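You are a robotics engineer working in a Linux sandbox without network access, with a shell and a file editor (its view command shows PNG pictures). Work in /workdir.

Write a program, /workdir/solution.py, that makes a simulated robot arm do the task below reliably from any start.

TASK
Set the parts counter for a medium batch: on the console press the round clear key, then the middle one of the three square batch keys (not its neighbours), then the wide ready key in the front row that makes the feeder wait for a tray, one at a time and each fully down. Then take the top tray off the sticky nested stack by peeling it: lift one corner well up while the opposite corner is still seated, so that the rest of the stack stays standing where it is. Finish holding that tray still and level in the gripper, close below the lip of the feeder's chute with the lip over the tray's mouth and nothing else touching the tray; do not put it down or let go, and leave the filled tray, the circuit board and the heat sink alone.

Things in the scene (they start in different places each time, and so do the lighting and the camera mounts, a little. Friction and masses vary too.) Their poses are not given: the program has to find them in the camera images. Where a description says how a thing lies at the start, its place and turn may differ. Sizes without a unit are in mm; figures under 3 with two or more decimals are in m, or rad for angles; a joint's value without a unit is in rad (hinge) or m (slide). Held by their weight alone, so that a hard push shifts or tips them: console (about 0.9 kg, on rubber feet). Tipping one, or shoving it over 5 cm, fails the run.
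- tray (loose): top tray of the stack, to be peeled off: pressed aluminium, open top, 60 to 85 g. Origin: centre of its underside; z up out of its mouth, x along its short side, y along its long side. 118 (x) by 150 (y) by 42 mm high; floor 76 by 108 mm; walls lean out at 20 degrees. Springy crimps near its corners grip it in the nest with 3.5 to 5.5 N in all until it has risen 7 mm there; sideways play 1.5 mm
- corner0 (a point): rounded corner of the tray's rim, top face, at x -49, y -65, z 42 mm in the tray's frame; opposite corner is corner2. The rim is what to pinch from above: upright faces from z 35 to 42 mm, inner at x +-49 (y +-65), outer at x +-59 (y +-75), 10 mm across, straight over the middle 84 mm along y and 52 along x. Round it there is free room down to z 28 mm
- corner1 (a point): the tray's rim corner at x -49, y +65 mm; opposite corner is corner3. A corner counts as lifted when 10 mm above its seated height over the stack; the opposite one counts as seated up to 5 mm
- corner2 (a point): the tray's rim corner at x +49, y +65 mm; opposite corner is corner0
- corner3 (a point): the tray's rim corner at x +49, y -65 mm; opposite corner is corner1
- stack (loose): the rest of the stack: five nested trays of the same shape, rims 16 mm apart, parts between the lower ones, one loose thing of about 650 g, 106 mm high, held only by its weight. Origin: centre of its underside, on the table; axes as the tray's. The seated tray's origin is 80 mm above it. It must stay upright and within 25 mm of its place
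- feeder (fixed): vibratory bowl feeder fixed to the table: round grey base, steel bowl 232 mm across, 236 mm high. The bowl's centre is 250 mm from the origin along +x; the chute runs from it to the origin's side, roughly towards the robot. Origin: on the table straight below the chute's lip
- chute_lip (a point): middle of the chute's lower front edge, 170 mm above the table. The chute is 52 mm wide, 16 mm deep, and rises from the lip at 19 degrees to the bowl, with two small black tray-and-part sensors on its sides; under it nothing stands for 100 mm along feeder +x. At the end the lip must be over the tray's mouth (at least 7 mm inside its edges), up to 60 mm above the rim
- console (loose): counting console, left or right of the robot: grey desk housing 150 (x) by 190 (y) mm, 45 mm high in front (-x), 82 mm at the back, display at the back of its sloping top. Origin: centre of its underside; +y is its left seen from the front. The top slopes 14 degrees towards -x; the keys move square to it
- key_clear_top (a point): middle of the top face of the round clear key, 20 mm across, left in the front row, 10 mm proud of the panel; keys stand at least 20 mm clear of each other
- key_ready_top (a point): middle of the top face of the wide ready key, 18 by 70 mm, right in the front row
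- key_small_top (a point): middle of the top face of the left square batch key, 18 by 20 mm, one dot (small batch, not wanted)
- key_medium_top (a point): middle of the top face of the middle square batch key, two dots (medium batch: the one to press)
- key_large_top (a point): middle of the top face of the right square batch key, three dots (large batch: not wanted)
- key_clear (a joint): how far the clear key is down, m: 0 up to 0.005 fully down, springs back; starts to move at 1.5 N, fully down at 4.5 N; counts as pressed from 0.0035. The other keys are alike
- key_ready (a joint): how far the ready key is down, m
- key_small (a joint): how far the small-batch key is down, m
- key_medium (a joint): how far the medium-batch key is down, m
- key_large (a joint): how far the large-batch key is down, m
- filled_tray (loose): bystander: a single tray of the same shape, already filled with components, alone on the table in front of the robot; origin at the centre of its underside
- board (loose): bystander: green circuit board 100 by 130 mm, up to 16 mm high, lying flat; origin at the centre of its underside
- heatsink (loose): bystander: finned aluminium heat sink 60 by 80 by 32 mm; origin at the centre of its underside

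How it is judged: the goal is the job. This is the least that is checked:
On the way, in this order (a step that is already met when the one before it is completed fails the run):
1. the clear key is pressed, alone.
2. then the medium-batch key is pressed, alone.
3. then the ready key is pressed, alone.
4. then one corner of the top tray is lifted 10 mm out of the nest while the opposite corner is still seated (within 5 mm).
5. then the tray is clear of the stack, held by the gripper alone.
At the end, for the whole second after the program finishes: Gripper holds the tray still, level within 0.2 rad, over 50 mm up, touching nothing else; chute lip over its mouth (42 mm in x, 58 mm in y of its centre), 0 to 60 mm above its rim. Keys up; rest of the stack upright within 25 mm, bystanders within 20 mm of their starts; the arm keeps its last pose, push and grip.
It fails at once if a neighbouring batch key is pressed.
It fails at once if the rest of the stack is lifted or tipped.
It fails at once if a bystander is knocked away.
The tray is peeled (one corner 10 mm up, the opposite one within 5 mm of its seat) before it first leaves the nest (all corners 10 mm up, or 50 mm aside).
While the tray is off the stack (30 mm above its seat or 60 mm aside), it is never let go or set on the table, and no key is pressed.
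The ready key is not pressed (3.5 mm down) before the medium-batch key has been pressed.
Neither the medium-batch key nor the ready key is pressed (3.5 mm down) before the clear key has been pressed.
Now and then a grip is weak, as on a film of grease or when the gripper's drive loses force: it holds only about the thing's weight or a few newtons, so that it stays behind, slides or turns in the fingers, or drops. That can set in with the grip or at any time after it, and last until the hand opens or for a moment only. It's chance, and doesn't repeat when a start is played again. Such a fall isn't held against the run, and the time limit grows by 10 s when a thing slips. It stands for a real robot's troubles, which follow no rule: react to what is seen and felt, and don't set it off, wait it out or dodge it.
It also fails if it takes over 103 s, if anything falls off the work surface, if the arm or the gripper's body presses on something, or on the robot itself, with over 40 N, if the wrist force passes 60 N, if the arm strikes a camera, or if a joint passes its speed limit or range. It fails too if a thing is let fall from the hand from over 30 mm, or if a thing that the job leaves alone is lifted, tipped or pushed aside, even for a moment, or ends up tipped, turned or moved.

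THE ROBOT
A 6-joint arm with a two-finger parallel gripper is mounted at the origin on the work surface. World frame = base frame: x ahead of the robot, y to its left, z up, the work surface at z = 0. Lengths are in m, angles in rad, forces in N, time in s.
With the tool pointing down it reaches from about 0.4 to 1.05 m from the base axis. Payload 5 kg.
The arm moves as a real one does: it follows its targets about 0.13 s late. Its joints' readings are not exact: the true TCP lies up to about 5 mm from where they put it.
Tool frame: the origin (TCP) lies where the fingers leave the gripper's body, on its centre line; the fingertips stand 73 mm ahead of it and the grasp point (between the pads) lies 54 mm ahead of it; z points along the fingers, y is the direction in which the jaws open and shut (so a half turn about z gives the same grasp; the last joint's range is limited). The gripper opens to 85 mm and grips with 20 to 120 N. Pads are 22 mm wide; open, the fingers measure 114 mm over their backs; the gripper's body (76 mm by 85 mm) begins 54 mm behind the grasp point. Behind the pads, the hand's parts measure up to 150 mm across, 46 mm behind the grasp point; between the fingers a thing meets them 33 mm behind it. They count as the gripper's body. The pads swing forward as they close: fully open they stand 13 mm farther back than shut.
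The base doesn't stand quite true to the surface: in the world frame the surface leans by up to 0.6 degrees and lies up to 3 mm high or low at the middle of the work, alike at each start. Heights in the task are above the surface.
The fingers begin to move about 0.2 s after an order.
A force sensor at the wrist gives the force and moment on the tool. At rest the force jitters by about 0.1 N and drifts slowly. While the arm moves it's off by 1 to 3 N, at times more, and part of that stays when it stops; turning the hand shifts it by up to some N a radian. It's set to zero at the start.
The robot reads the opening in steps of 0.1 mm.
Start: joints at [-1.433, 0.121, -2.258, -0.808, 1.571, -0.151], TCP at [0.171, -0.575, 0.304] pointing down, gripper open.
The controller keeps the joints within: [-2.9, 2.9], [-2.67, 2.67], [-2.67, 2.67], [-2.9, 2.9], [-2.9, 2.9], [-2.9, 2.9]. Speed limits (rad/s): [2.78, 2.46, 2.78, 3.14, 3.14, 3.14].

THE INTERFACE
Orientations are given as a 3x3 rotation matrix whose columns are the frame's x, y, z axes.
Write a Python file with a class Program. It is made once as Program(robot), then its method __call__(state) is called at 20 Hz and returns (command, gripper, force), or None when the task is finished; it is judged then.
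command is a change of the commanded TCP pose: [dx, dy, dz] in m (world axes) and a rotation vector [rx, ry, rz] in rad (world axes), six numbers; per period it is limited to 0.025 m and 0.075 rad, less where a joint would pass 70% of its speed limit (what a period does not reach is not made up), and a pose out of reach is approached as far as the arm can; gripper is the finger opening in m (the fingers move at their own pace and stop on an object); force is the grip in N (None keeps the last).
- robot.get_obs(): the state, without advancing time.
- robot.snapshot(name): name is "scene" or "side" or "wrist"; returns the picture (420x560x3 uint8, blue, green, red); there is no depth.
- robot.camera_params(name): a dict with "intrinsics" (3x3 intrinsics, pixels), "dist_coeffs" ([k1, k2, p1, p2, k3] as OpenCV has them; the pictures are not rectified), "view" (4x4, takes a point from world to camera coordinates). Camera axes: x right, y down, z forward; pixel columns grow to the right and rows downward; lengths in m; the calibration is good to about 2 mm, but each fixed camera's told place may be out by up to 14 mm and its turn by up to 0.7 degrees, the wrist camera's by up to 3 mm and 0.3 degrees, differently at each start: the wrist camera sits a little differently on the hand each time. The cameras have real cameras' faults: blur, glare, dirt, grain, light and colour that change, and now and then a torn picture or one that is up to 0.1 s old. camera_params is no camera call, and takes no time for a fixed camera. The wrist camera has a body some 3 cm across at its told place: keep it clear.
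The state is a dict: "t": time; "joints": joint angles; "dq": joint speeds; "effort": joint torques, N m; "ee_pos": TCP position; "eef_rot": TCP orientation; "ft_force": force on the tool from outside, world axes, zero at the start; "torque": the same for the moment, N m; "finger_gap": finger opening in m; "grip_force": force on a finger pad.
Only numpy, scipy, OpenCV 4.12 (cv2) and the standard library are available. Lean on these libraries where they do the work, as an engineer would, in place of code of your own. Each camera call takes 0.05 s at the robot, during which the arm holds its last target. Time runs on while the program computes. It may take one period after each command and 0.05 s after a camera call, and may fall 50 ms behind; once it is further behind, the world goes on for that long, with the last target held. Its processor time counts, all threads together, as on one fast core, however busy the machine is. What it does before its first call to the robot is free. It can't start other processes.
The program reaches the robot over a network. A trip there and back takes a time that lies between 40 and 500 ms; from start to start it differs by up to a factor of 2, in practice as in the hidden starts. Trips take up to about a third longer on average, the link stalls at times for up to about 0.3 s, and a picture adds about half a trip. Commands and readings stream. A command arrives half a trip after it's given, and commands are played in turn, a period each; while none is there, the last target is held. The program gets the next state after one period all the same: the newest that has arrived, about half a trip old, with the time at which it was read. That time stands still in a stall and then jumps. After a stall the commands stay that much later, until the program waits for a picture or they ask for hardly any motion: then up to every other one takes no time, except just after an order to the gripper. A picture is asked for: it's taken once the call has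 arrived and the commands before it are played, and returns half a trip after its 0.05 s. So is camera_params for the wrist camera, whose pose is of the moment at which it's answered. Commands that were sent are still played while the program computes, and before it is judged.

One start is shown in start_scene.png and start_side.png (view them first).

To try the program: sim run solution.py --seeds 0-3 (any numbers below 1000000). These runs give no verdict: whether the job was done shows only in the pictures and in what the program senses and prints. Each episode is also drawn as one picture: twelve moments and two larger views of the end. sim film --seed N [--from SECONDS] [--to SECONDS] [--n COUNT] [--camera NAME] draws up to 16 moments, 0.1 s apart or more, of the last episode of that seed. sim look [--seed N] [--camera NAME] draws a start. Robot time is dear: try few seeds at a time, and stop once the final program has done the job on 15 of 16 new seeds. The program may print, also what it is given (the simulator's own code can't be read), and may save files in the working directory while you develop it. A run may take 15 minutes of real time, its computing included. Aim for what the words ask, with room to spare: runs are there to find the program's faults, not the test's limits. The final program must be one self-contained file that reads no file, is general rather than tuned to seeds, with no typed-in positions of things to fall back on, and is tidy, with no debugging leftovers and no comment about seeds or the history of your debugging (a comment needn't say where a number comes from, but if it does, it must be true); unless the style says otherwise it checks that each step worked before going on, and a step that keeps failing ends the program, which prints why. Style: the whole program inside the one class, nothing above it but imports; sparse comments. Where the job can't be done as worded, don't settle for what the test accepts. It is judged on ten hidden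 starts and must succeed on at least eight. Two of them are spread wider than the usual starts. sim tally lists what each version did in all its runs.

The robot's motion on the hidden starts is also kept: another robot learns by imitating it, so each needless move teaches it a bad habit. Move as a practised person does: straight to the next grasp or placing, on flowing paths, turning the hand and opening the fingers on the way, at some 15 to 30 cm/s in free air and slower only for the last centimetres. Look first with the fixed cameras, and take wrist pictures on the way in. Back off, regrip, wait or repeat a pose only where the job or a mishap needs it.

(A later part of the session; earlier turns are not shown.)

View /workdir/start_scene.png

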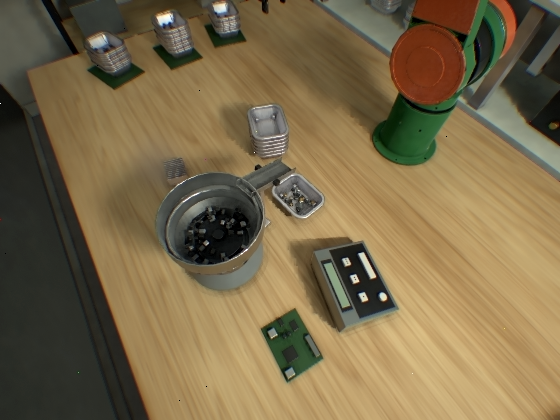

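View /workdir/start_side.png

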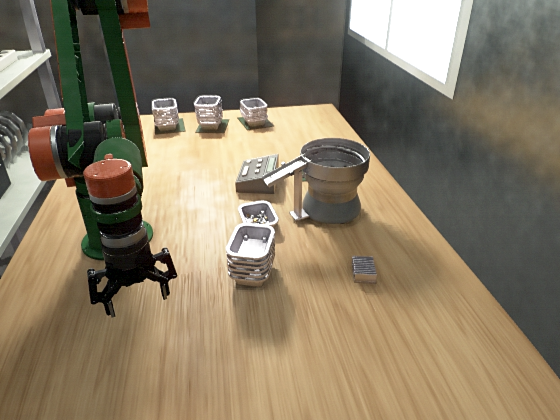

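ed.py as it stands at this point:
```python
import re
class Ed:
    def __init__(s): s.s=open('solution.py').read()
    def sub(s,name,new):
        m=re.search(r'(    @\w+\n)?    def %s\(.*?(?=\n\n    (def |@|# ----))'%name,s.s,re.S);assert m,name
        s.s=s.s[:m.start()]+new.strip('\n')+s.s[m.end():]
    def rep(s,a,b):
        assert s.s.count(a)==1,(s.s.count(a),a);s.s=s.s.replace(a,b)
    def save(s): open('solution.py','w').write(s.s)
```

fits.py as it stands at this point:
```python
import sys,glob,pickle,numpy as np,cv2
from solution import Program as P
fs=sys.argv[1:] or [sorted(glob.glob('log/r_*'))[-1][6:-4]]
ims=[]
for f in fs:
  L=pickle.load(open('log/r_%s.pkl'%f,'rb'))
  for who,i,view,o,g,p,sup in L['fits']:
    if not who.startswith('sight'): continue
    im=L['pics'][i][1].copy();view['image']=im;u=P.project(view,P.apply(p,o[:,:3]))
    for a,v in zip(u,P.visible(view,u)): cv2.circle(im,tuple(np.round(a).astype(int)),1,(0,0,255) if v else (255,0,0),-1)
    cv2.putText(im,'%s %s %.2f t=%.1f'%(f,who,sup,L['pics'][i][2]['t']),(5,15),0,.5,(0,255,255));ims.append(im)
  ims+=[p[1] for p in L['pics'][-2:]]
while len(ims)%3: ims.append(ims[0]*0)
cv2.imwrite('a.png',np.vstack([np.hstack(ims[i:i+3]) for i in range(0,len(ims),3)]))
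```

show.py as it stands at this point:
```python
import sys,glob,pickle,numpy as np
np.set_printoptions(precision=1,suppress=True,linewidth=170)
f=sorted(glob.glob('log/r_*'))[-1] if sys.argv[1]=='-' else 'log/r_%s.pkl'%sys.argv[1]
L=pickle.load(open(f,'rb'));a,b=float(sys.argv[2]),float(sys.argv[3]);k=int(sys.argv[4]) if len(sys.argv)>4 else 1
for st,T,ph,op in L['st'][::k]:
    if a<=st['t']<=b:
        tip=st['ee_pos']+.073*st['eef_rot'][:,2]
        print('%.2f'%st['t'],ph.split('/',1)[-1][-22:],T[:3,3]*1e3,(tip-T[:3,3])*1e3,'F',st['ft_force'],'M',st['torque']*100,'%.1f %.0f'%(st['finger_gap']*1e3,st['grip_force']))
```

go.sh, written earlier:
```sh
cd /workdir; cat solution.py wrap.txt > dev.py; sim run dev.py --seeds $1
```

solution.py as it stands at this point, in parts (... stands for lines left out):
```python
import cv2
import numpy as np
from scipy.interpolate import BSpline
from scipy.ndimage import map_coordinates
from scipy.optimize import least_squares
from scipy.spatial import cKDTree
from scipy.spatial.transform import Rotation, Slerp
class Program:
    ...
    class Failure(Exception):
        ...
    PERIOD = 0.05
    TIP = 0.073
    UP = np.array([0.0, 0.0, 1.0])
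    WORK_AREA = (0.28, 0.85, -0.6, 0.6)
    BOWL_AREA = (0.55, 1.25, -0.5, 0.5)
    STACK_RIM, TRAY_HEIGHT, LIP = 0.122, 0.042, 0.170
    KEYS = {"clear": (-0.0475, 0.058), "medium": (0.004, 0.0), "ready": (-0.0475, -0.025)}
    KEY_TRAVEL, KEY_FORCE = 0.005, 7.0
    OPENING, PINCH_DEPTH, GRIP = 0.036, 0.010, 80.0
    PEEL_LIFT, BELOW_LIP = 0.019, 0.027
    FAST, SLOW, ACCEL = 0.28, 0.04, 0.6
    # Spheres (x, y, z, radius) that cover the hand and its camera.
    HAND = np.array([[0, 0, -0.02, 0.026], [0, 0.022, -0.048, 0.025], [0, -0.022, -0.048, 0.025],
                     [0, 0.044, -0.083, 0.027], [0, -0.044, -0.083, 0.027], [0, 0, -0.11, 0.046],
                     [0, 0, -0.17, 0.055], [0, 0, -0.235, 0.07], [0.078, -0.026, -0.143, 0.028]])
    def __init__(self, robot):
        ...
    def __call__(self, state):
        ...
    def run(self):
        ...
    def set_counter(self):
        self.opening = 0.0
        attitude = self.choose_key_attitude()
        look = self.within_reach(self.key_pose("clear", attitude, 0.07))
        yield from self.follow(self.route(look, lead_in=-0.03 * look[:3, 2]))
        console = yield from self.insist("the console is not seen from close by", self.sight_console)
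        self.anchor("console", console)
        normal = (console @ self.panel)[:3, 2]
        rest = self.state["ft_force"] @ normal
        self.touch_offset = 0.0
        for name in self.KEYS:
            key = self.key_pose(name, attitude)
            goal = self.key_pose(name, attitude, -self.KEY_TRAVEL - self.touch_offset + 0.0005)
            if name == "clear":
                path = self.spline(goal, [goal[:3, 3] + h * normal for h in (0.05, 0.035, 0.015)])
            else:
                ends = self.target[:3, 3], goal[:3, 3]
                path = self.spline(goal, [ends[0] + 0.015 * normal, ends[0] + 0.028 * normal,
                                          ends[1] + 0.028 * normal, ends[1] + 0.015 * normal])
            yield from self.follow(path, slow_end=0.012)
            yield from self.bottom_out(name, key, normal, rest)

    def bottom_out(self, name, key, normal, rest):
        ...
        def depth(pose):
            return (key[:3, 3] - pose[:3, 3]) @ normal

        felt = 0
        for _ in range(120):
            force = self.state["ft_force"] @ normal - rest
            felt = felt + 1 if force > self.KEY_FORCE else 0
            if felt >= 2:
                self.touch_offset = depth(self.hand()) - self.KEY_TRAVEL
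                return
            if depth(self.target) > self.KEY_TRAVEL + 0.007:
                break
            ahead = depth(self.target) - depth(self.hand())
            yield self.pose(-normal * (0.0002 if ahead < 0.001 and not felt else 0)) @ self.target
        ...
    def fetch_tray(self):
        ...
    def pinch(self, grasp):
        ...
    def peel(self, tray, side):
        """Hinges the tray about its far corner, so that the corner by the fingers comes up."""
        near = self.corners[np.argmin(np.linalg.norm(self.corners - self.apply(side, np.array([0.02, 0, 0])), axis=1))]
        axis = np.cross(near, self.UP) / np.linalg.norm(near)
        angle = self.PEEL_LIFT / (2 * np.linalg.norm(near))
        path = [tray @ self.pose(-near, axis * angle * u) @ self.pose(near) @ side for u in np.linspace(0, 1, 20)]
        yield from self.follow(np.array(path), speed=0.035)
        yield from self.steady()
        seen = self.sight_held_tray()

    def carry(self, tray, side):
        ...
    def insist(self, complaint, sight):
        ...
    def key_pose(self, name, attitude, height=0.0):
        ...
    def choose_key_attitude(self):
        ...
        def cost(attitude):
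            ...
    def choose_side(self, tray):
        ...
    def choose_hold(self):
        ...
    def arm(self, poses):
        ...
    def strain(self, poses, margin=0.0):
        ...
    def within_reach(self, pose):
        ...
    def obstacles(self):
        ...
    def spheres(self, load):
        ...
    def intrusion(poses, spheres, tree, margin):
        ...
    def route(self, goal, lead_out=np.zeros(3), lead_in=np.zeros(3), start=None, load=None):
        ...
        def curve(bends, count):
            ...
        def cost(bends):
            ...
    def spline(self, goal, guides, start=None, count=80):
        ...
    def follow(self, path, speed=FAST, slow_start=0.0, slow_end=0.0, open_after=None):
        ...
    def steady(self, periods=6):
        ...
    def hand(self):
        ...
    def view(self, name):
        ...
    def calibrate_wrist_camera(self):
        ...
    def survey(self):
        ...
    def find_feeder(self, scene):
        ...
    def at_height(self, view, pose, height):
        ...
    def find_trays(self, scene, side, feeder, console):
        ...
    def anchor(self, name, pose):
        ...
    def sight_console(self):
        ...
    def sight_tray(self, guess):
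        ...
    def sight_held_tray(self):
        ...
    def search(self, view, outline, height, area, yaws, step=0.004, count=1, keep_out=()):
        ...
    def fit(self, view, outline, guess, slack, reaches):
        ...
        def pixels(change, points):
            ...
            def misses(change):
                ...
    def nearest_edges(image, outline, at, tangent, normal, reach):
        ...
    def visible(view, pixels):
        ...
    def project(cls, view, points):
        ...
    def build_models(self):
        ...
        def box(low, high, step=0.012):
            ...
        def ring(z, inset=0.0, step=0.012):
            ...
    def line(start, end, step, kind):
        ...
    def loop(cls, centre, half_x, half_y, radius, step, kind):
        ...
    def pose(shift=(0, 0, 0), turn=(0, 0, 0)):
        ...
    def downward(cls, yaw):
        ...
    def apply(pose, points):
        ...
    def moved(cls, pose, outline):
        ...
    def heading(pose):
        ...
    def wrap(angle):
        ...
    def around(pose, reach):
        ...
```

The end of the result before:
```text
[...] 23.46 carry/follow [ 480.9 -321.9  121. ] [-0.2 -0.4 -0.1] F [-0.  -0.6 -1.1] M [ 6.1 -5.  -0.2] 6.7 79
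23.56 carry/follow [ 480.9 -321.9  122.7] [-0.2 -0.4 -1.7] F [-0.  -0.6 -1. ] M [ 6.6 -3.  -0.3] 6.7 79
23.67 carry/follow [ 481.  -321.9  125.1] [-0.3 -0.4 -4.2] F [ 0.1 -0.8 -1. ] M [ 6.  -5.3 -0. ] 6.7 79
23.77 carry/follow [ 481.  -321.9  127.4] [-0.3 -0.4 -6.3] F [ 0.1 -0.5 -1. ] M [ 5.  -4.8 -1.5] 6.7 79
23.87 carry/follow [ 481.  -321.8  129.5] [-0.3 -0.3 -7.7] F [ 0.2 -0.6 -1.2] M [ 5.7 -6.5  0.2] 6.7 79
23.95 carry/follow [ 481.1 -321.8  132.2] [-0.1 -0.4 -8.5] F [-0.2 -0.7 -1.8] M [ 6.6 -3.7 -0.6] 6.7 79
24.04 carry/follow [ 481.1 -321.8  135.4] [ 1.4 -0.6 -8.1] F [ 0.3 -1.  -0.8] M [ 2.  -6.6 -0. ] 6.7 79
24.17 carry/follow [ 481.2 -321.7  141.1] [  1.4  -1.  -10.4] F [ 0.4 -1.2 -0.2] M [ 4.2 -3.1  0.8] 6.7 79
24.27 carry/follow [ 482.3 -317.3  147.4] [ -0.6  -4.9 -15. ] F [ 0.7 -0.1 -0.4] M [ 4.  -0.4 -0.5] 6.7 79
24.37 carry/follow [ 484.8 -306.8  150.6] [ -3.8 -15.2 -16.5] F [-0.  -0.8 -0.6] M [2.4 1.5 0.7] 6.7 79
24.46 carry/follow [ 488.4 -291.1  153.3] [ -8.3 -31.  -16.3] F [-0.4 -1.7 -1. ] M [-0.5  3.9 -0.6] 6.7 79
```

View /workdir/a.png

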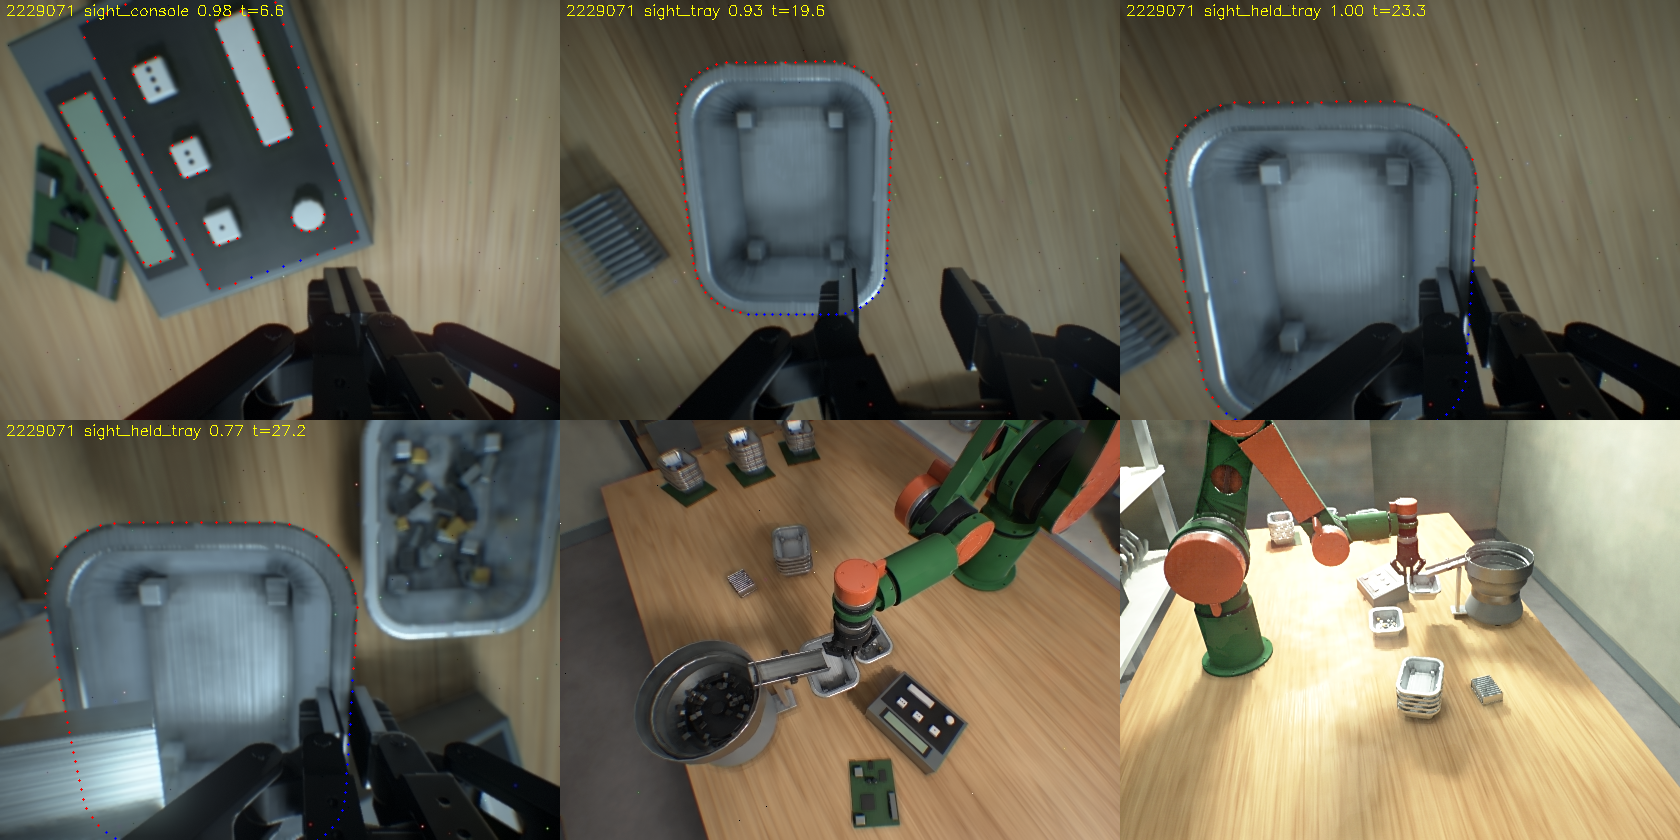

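```bash
cd /workdir; python3 - <<'E'
from ed import Ed
e=Ed()
e.rep("-self.KEY_TRAVEL - self.touch_offset + 0.0005)","-self.KEY_TRAVEL - self.touch_offset - (0.0003 if name == \"clear\" else 0.0009))")
e.rep("0.0002 if ahead < 0.001 and","0.0002 if ahead < 0.0016 and")
e.rep("0.005, 7.0","0.005, 6.5")
e.rep("0.036, 0.010, 80.0","0.036, 0.011, 60.0")
e.rep("path = [tray @ self.pose(-near, axis * angle * u) @","path = [tray @ self.pose(-near + 0.002 * min(1, 4 * u) * self.UP, axis * angle * u) @")
e.save()
E
bash go.sh 0-5
```

```text
seed 0: ran (25.39 s, 0.65 s of it while the program computed)
  peaks (forces smoothed over 0.04 s; joint_speed as a share of its limit): {'wrist_N': 23.62, 'joint_speed': 0.31}
  printed:
    6.5 sight_console sup 1.00 d [0.4 0.6 0.2] [-0.1 -0.1 -0.1] pos [504.7 324.    0.2] gap 0.0 F 0
    clear offset 0.2 ticks 17
    medium offset 0.8 ticks 11
    ready offset 0.9 ticks 13
    16.6 sight_tray sup 0.84 d [ 1.6 -0.7 -6.3] [ 0.   0.  -2.3] pos [ 523.3 -311.6  115.8] gap 36.0 F 0
    20.2 sight_held_tray sup 0.73 d [ 0.   0.1 -9.6] [ 6.  -3.9  0.2] pos [ 522.7 -312.1  118.1] gap 0.0 F 0
    23.5 sight_held_tray sup 0.19 d [-1.8 -4.4 -4.7] [ 4.4  4.9 11. ] pos [624.5 -75.8 135.2] gap 0.0 F 0
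    Done: the tray is held under the chute.
    r_2229906.pkl t=23.2
seed 1: ran (24.52 s, 0.65 s of it while the program computed)
  peaks (forces smoothed over 0.04 s; joint_speed as a share of its limit): {'wrist_N': 22.76, 'joint_speed': 0.45}
  printed:
    6.0 sight_console sup 0.99 d [-1.6  1.6 -1.3] [ 0.   0.  -0.4] pos [504.4 260.   -1.3] gap 0.0 F 0
    clear offset -0.5 ticks 13
    medium offset -0.2 ticks 8
    ready offset -0.0 ticks 12
    15.7 sight_tray sup 0.89 d [ 0.1  0.4 -4. ] [ 0.   0.  -0.2] pos [ 552.8 -273.9  116.7] gap 36.0 F 0
    19.4 sight_held_tray sup 0.88 d [-0.1 -0.3 -6. ] [5.8 3.1 0.2] pos [ 552.9 -274.9  122.9] gap 7.1 F 60
    22.8 sight_held_tray sup 0.60 d [-0.5  0.1 -5.6] [4.  2.5 0.9] pos [488.9  38.7 135.4] gap 7.1 F 60
    Done: the tray is held under the chute.
    r_2229856.pkl t=22.6
seed 2: ran (24.95 s, 0.57 s of it while the program computed)
  peaks (forces smoothed over 0.04 s; joint_speed as a share of its limit): {'wrist_N': 22.97, 'joint_speed': 0.31}
  printed:
    6.5 sight_console sup 1.00 d [ 0.2  0.1 -0.6] [-0.  -0.  -0.7] pos [488.  303.   -0.6] gap 0.0 F 0
    clear offset -0.3 ticks 14
    medium offset 0.2 ticks 13
    ready offset 0.2 ticks 11
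    16.1 sight_tray sup 0.85 d [ 2.2  2.4 -5.9] [ 0.1  0.  -0.3] pos [ 587.2 -244.8  115.5] gap 36.0 F 0
    19.9 sight_held_tray sup 0.94 d [ 0.6 -1.1 -1.6] [ 0.3  3.1 -0.3] pos [ 587.8 -246.2  126.1] gap 8.0 F 56
    23.2 sight_held_tray sup 0.65 d [ 0.8 -0.9 -1.7] [ 0.3  3.  -0.8] pos [562.7  31.1 138.4] gap 8.0 F 56
    Done: the tray is held under the chute.
    r_2229840.pkl t=23.0
seed 3: ran (25.05 s, 0.72 s of it while the program computed)
  peaks (forces smoothed over 0.04 s; joint_speed as a share of its limit): {'wrist_N': 22.65, 'joint_speed': 0.32}
  printed:
    6.3 sight_console sup 1.00 d [ 1.  -0.1 -1.2] [ 0.  -0.  -0.5] pos [515.5 265.5  -1.2] gap 0.0 F 0
    clear offset -0.4 ticks 14
    medium offset -0.1 ticks 10
    ready offset -0.0 ticks 13
    15.9 sight_tray sup 0.68 d [ 0.4 -1.1 -2.2] [-0.   0.  -0.2] pos [ 518.4 -223.1  118.6] gap 36.0 F 0
    19.6 sight_held_tray sup 0.85 d [ 0.1 -0.6 -2.9] [ 0.7 -0.1 -0.3] pos [ 518.8 -224.   127.8] gap 7.6 F 60
    23.2 sight_held_tray sup 0.62 d [ 0.3 -0.3 -1.5] [ 0.8  1.2 -0.1] pos [640.9  55.3 139.9] gap 7.6 F 60
    Done: the tray is held under the chute.
    r_2229848.pkl t=22.9
seed 4: ran (26.84 s, 0.67 s of it while the program computed)
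  peaks (forces smoothed over 0.04 s; joint_speed as a share of its limit): {'wrist_N': 17.71, 'joint_speed': 0.33}
  printed:
    6.6 sight_console sup 1.00 d [-0.8 -0.7 -0.4] [ 0.  -0.1 -0.3] pos [524.5 296.1  -0.4] gap 0.0 F 0
    clear offset -0.0 ticks 17
    medium offset 0.4 ticks 12
    ready offset 0.2 ticks 12
    17.0 sight_tray sup 0.91 d [ 2.3 -0.6 -5.5] [ 0.  -0.  -2.5] pos [ 523.8 -359.3  116.1] gap 36.0 F 0
    20.8 sight_held_tray sup 0.93 d [-0.2  0.  -2.8] [ 0.2 -0.7 -0.2] pos [ 523.7 -359.7  125.4] gap 7.7 F 59
    24.9 sight_held_tray sup 0.53 d [-0.3 -0.5 -0.4] [1.6 1.1 0.2] pos [511.   76.6 140.9] gap 7.7 F 59
    Done: the tray is held under the chute.
    r_2230130.pkl t=24.5
seed 5: ran (23.33 s, 0.68 s of it while the program computed)
  peaks (forces smoothed over 0.04 s; joint_speed as a share of its limit): {'wrist_N': 16.64, 'joint_speed': 0.32}
  printed:
    4.3 sight_console sup 1.00 d [-0.5 -1.1 -5.8] [ 0.1  0.  -0.7] pos [ 473.  -303.8   -5.8] gap 0.0 F 0
    clear offset -0.1 ticks 13
    medium offset 0.5 ticks 9
    ready offset 0.7 ticks 5
    13.9 sight_tray sup 0.65 d [-2.  -1.7  4.6] [-0.1  0.   0.1] pos [456.2 256.5 120.8] gap 36.0 F 0
    14.4 sight_tray sup 0.69 d [-1.7 -2.   4.5] [-0.1  0.   0.3] pos [456.3 256.1 120.6] gap 36.0 F 0
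    18.1 sight_held_tray sup 0.71 d [-0.1  1.  -4. ] [-2.1  0.5 -0.5] pos [456.4 256.5 128.2] gap 7.8 F 56
    21.6 sight_held_tray sup 0.71 d [ 0.1  1.3 -3. ] [-0.3 -0.1 -0.7] pos [656.7  12.7 137.2] gap 7.8 F 56
    Done: the tray is held under the chute.
    r_2230110.pkl t=21.3
seed 0 drawn, picture: /workdir/pics/film_27_0.png
seed 1 drawn, picture: /workdir/pics/film_27_1.png
seed 2 drawn, picture: /workdir/pics/film_27_2.png
seed 3 drawn, picture: /workdir/pics/film_27_3.png
seed 4 drawn, picture: /workdir/pics/film_27_4.png
seed 5 drawn, picture: /workdir/pics/film_27_5.png
6 run
```

```bash
cd /workdir; python3 fits.py 2229856 2229848 2230110 2229906;python3 show.py 2229906 18 20.4 2; echo; python3 show.py 2229856 17.2 19.8 2
```

View /workdir/a.png

```text
18.09 pinch [ 477.8 -282.5  104.9] [-0.2 -0.8  1.3] F [ 1.4 -1.2  0.3] M [-3.6 -4.7  0.4] 36.0 0
18.18 pinch [ 477.8 -282.5  104.9] [-0.2 -0.5  0.5] F [ 1.8 -1.2 -0.3] M [-3.6 -5.7  1.6] 36.0 0
18.29 pinch [ 477.8 -282.5  104.9] [-0.1 -0.5  0.6] F [ 1.9 -1.1 -0.1] M [-4.9 -5.4  0. ] 28.9 0
18.38 pinch [ 477.8 -282.5  104.9] [-0.1 -0.5  0.7] F [ 1.6 -1.1  0. ] M [-4.7 -5.5  1.4] 16.5 0
18.48 peel/follow [ 477.8 -282.5  104.9] [ 0.1 -0.6  0.7] F [ 1.3 -1.1  2. ] M [-11.2 -16.6  -1.2] 8.0 58
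18.58 peel/follow [ 477.8 -282.5  105.5] [ 0.1 -0.5  0.2] F [ 1.4 -1.1  2.2] M [-13.8 -14.6  -1.6] 8.0 58
18.69 peel/follow [ 477.7 -282.5  106.7] [ 0.3 -0.6 -0.8] F [ 1.7 -1.4  6.4] M [-20.9 -27.8  -1. ] 9.4 22
18.76 peel/follow [ 477.6 -282.6  108.5] [ 0.4 -0.6 -2.7] F [ 1.9 -1.9  2.9] M [-23.5 -16.9  -0.8] 10.3 6
18.88 peel/follow [ 477.5 -282.6  110.6] [-0.1  0.3 -5.5] F [ 3.2 -2.   2.4] M [-24.1 -31.4   0.6] 10.6 5
18.98 peel/follow [ 477.4 -282.6  112.4] [-0.9  0.8 -7.2] F [ 2.3 -2.   0.8] M [-18.5 -26.6   1.1] 10.8 4
19.06 peel/follow [ 477.4 -282.6  114.1] [-0.9  0.7 -7.6] F [ 1.8 -1.5  0.3] M [ -7.6 -11.8   0.9] 10.5 2
19.18 peel/follow [ 477.3 -282.7  115.9] [-0.2  0.1 -5.7] F [ 0.7 -1.1 -0.2] M [ 0.1 -3.5  1. ] 9.6 5
19.27 peel/follow [ 477.3 -282.7  117.5] [ 0.3 -0.3 -4.8] F [ 0.7 -0.8 -0.7] M [ 4.3 -0.8  1.1] 9.5 5
19.39 peel/follow [ 477.3 -282.7  118.9] [ 0.4 -0.4 -4. ] F [ 1.3 -0.9 -0.8] M [ 1.5 -2.4  0.4] 9.4 5
19.50 peel/follow [ 477.3 -282.7  119.8] [ 0.2 -0.3 -3.4] F [ 1.6 -0.9 -0.1] M [-1.7 -8.6  0.2] 3.0 0
19.60 peel/follow [ 477.3 -282.7  120.1] [ 0.1 -0.3 -2.3] F [ 2.1 -0.8 -0.6] M [ -1.7 -10.8   0.9] 0.0 0
19.68 peel/steady [ 477.3 -282.7  120.2] [ 0.3 -0.4 -1. ] F [ 1.5 -0.8 -0.5] M [ -1.9 -12.4   0.3] 0.0 0
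19.79 peel/steady [ 477.3 -282.7  120.2] [ 0.5 -0.5  0.4] F [ 1.5 -1.  -0.3] M [ -0.9 -12.9   0.2] 0.0 0
19.88 peel/steady [ 477.3 -282.7  120.2] [ 0.4 -0.5  0.8] F [ 1.5 -1.1 -0.4] M [ -0.6 -13.8   0.7] 0.0 0
19.99 carry/follow [ 477.3 -282.7  120.3] [ 0.  -0.4  0.5] F [ 1.9 -1.  -0.3] M [ -0.6 -12.3   3.1] 0.0 0

17.25 pinch [ 502.4 -293.4  105.7] [ 0.2 -0.7  1.3] F [ 0.2  0.3 -0.3] M [ 0.  -0.1  0.3] 36.0 0
17.35 pinch [ 502.4 -293.4  105.7] [ 0.1 -0.5  0.6] F [ 0.3  0.2 -0.4] M [-1.3 -0.2 -0.4] 36.0 0
17.45 pinch [ 502.4 -293.4  105.7] [ 0.1 -0.5  0.7] F [0.3 0.3 0.2] M [-1.1  0.5 -0.3] 31.2 0
17.52 pinch [ 502.4 -293.4  105.7] [ 0.  -0.5  0.6] F [ 0.5  0.1 -0.1] M [-1.1  0.4  0.3] 21.5 0
17.64 peel/follow [ 502.4 -293.4  105.8] [ 0.1 -0.5  0.7] F [-0.9  2.4  5. ] M [44.3  4.9 13.3] 7.7 61
17.74 peel/follow [ 502.4 -293.5  106.4] [ 0.2 -0.5  0.2] F [-0.8  1.2  3.5] M [20.6  8.8 11.3] 7.7 60
17.85 peel/follow [ 502.4 -293.5  107.5] [ 0.2 -0.4 -1. ] F [-0.8  1.1  3.6] M [20.6  8.  11.2] 7.7 60
17.95 peel/follow [ 502.4 -293.6  109.4] [ 0.3 -0.3 -2.9] F [-0.7 -0.1  3.3] M [-3.1  1.5  8.1] 7.7 60
18.05 peel/follow [ 502.4 -293.7  111.5] [ 0.2 -0.  -4.9] F [0.5 0.5 0.7] M [ 10.1 -18.4   4.6] 7.7 60
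18.15 peel/follow [ 502.3 -293.8  113.3] [-0.1  0.1 -5.8] F [ 0.8  0.5 -0.2] M [ 17.7 -15.8   3.4] 7.7 60
18.25 peel/follow [ 502.3 -293.9  115. ] [-0.1  0.1 -5.7] F [ 1.   0.8 -0.7] M [19.6 -6.6  5.1] 7.7 59
18.35 peel/follow [ 502.3 -293.9  116.7] [ 0.  -0.1 -4.8] F [ 0.9  1.2 -1.7] M [16.6  0.2  5.4] 7.7 58
18.45 peel/follow [ 502.3 -294.   118.4] [ 0.2 -0.3 -4.3] F [-0.1  0.8 -1.2] M [8.1 0.8 0.9] 7.7 58
18.55 peel/follow [ 502.3 -294.   119.8] [ 0.2 -0.3 -4.1] F [-0.5  0.3  0.1] M [ 5.5 15.   0.5] 7.7 59
18.63 peel/follow [ 502.3 -293.9  120.7] [ 0.1 -0.3 -3.8] F [ 0.7  0.5 -1. ] M [ 6.9 -2.1  1.1] 7.7 59
18.75 peel/follow [ 502.3 -293.9  121. ] [ 0.  -0.2 -2.5] F [ 0.3  0.1 -0.4] M [6.7 2.6 0.9] 7.7 59
18.85 peel/steady [ 502.3 -293.9  121.1] [ 0.1 -0.2 -1. ] F [ 0.7  0.7 -0.5] M [8.2 1.  1.3] 7.7 59
18.95 peel/steady [ 502.3 -293.9  121.1] [ 0.2 -0.2 -0. ] F [ 0.6  0.2 -1. ] M [8.7 3.1 1.9] 7.7 59
19.05 peel/steady [ 502.3 -293.9  121.1] [ 0.2 -0.3  0.5] F [ 0.4  0.4 -1. ] M [10.3  1.  -0.4] 7.7 59
19.15 carry/follow [ 502.3 -293.9  121.2] [ 0.1 -0.4  0.5] F [ 0.5  0.1 -0.9] M [12.3 -2.2 -0.5] 8.0 49
19.63 carry/follow [ 502.3 -293.9  122.2] [ 0.1 -0.5 -0.5] F [ 1.5  0.6 -0.7] M [ 20.7 -23.6   4. ] 7.1 60
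19.73 carry/follow [ 502.3 -293.9  124.3] [ 0.1 -0.5 -2.6] F [ 1.2  0.3 -0.5] M [ 13.7 -18.9   3.2] 7.1 60
```

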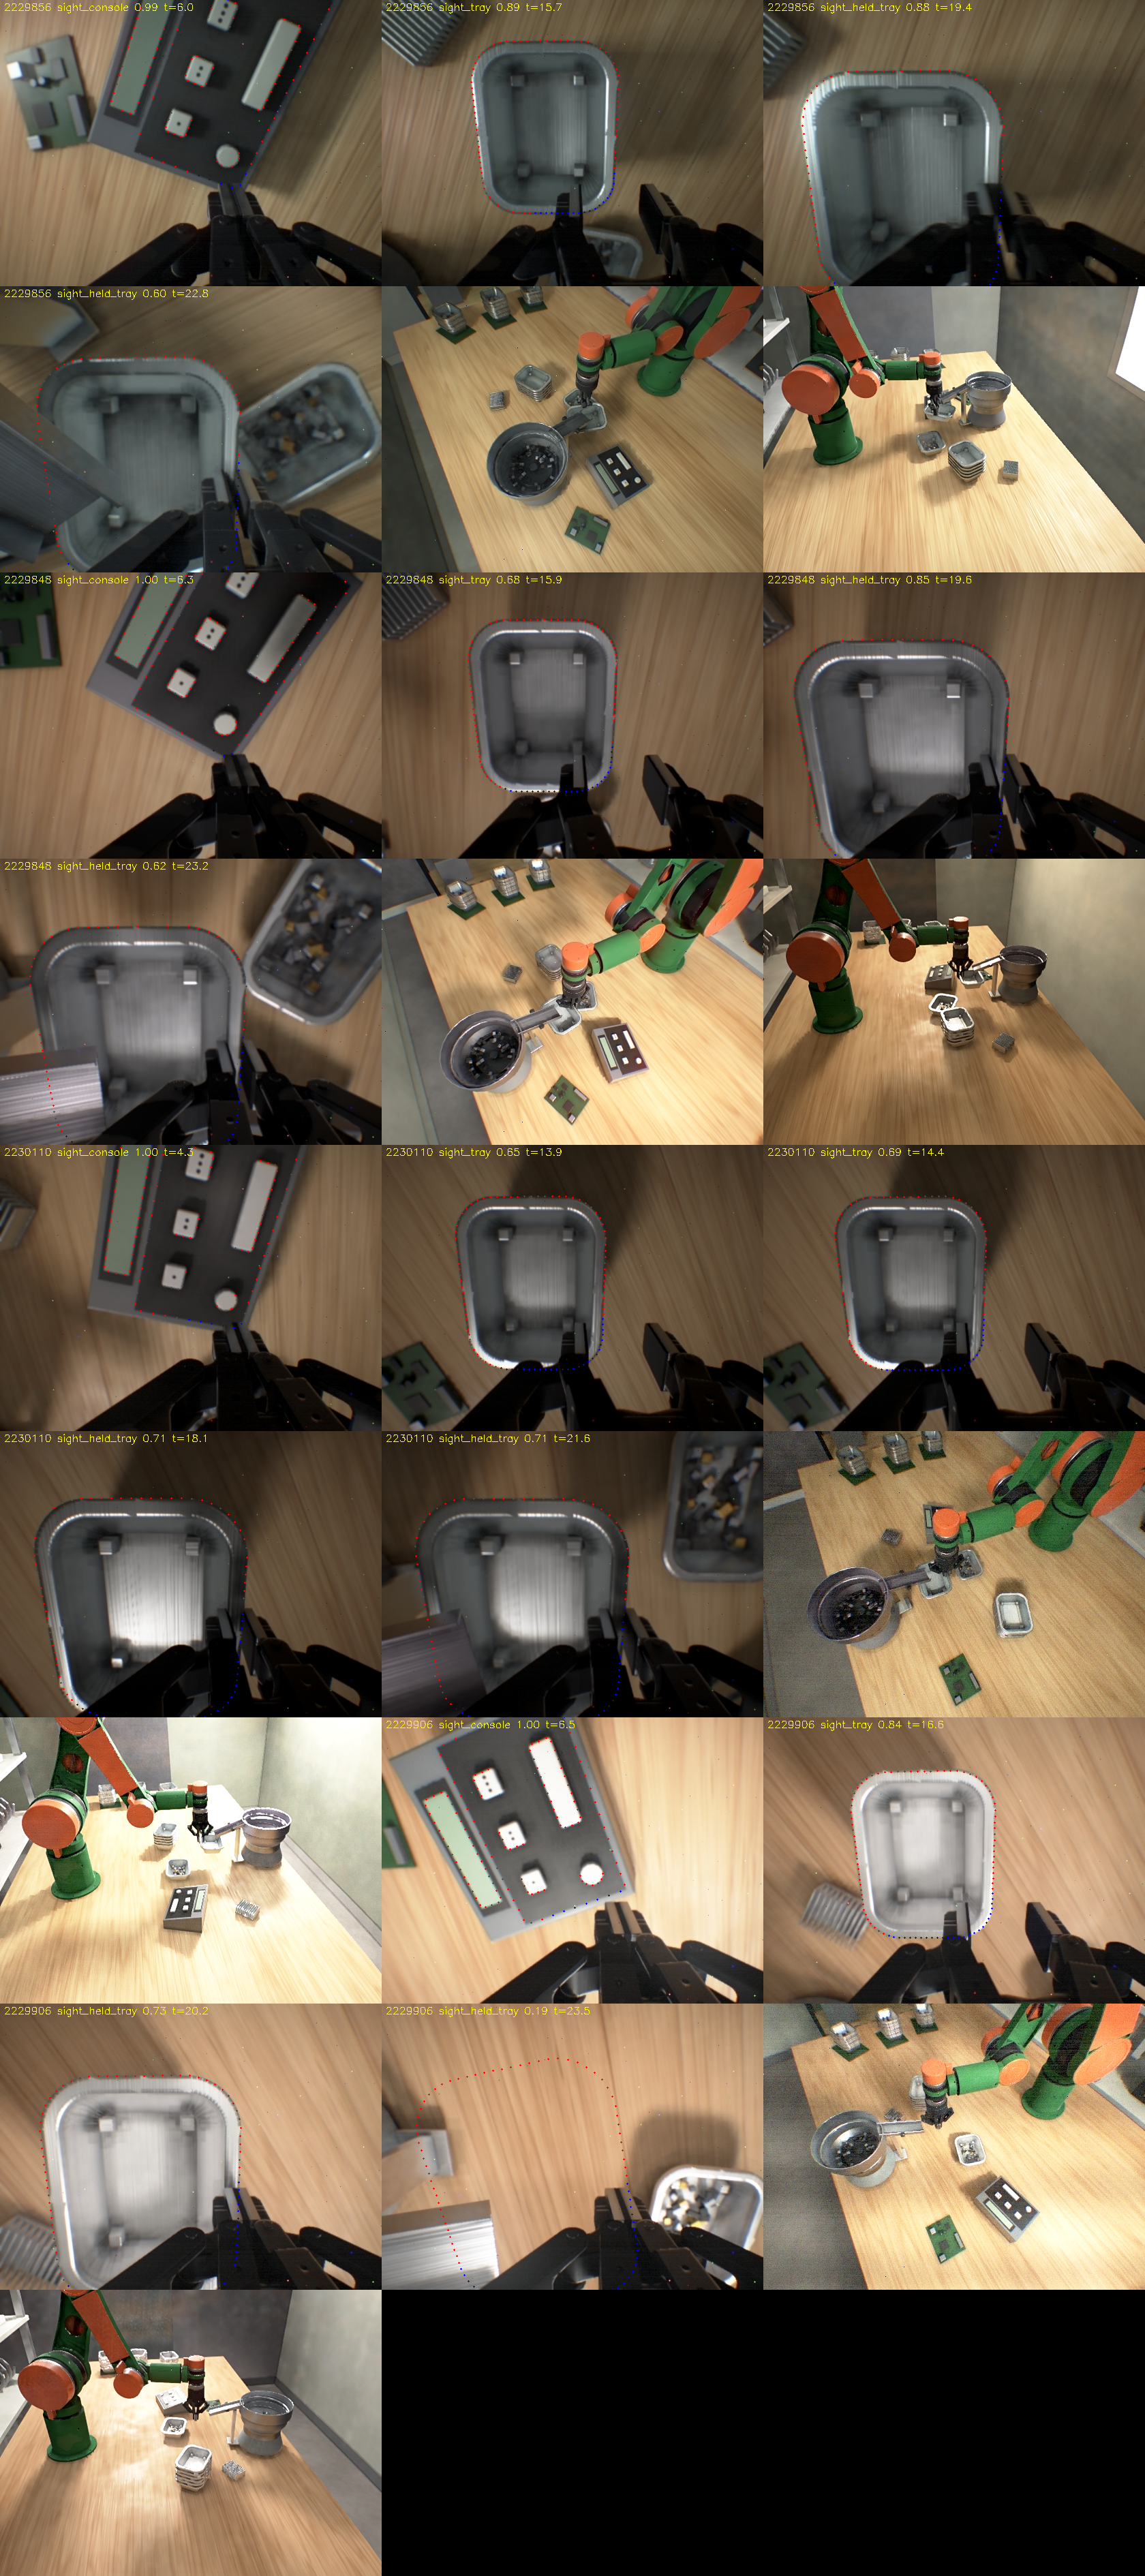

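```bash
cd /workdir; python3 - <<'E'
import pickle,numpy as np,cv2,glob
from solution import Program as P
Q=P(None);rows=[]
o=P.loop((0,0,-.001),.0585,.0745,.033,.0008,(1,1));n=np.c_[o[:,4],-o[:,3],0*o[:,0]]
for f in sorted(glob.glob('log/r_*')):
  L=pickle.load(open(f,'rb'))
  for who,i,view,_,g,p,sup in L['fits']:
    if who!='sight_tray':continue
    im=L['pics'][i][1];s=np.arange(.006,-.016,-.00025)
    u=P.project(view,P.apply(p,o[None,:,:3]+s[:,None,None]*n[None])).astype(np.float32)
    r=cv2.remap(im,u,None,cv2.INTER_CUBIC).astype(np.float32);f_=r+8
    ch=np.log(f_[...,2]/f_[...,0]);ch=np.clip((ch-np.percentile(ch,5))/(np.percentile(ch,97)-np.percentile(ch,5)),0,1)*255
    r=np.clip(r*150/np.percentile(r,70),0,255)
    a=np.hstack([r,np.dstack([ch]*3)]).astype(np.uint8);a[24,::8]=(0,0,255);rows.append(a);rows.append(a[:3]*0)
cv2.imwrite('a.png',cv2.resize(np.vstack(rows),None,fx=1.5,fy=1.5))
E
```

View /workdir/a.png

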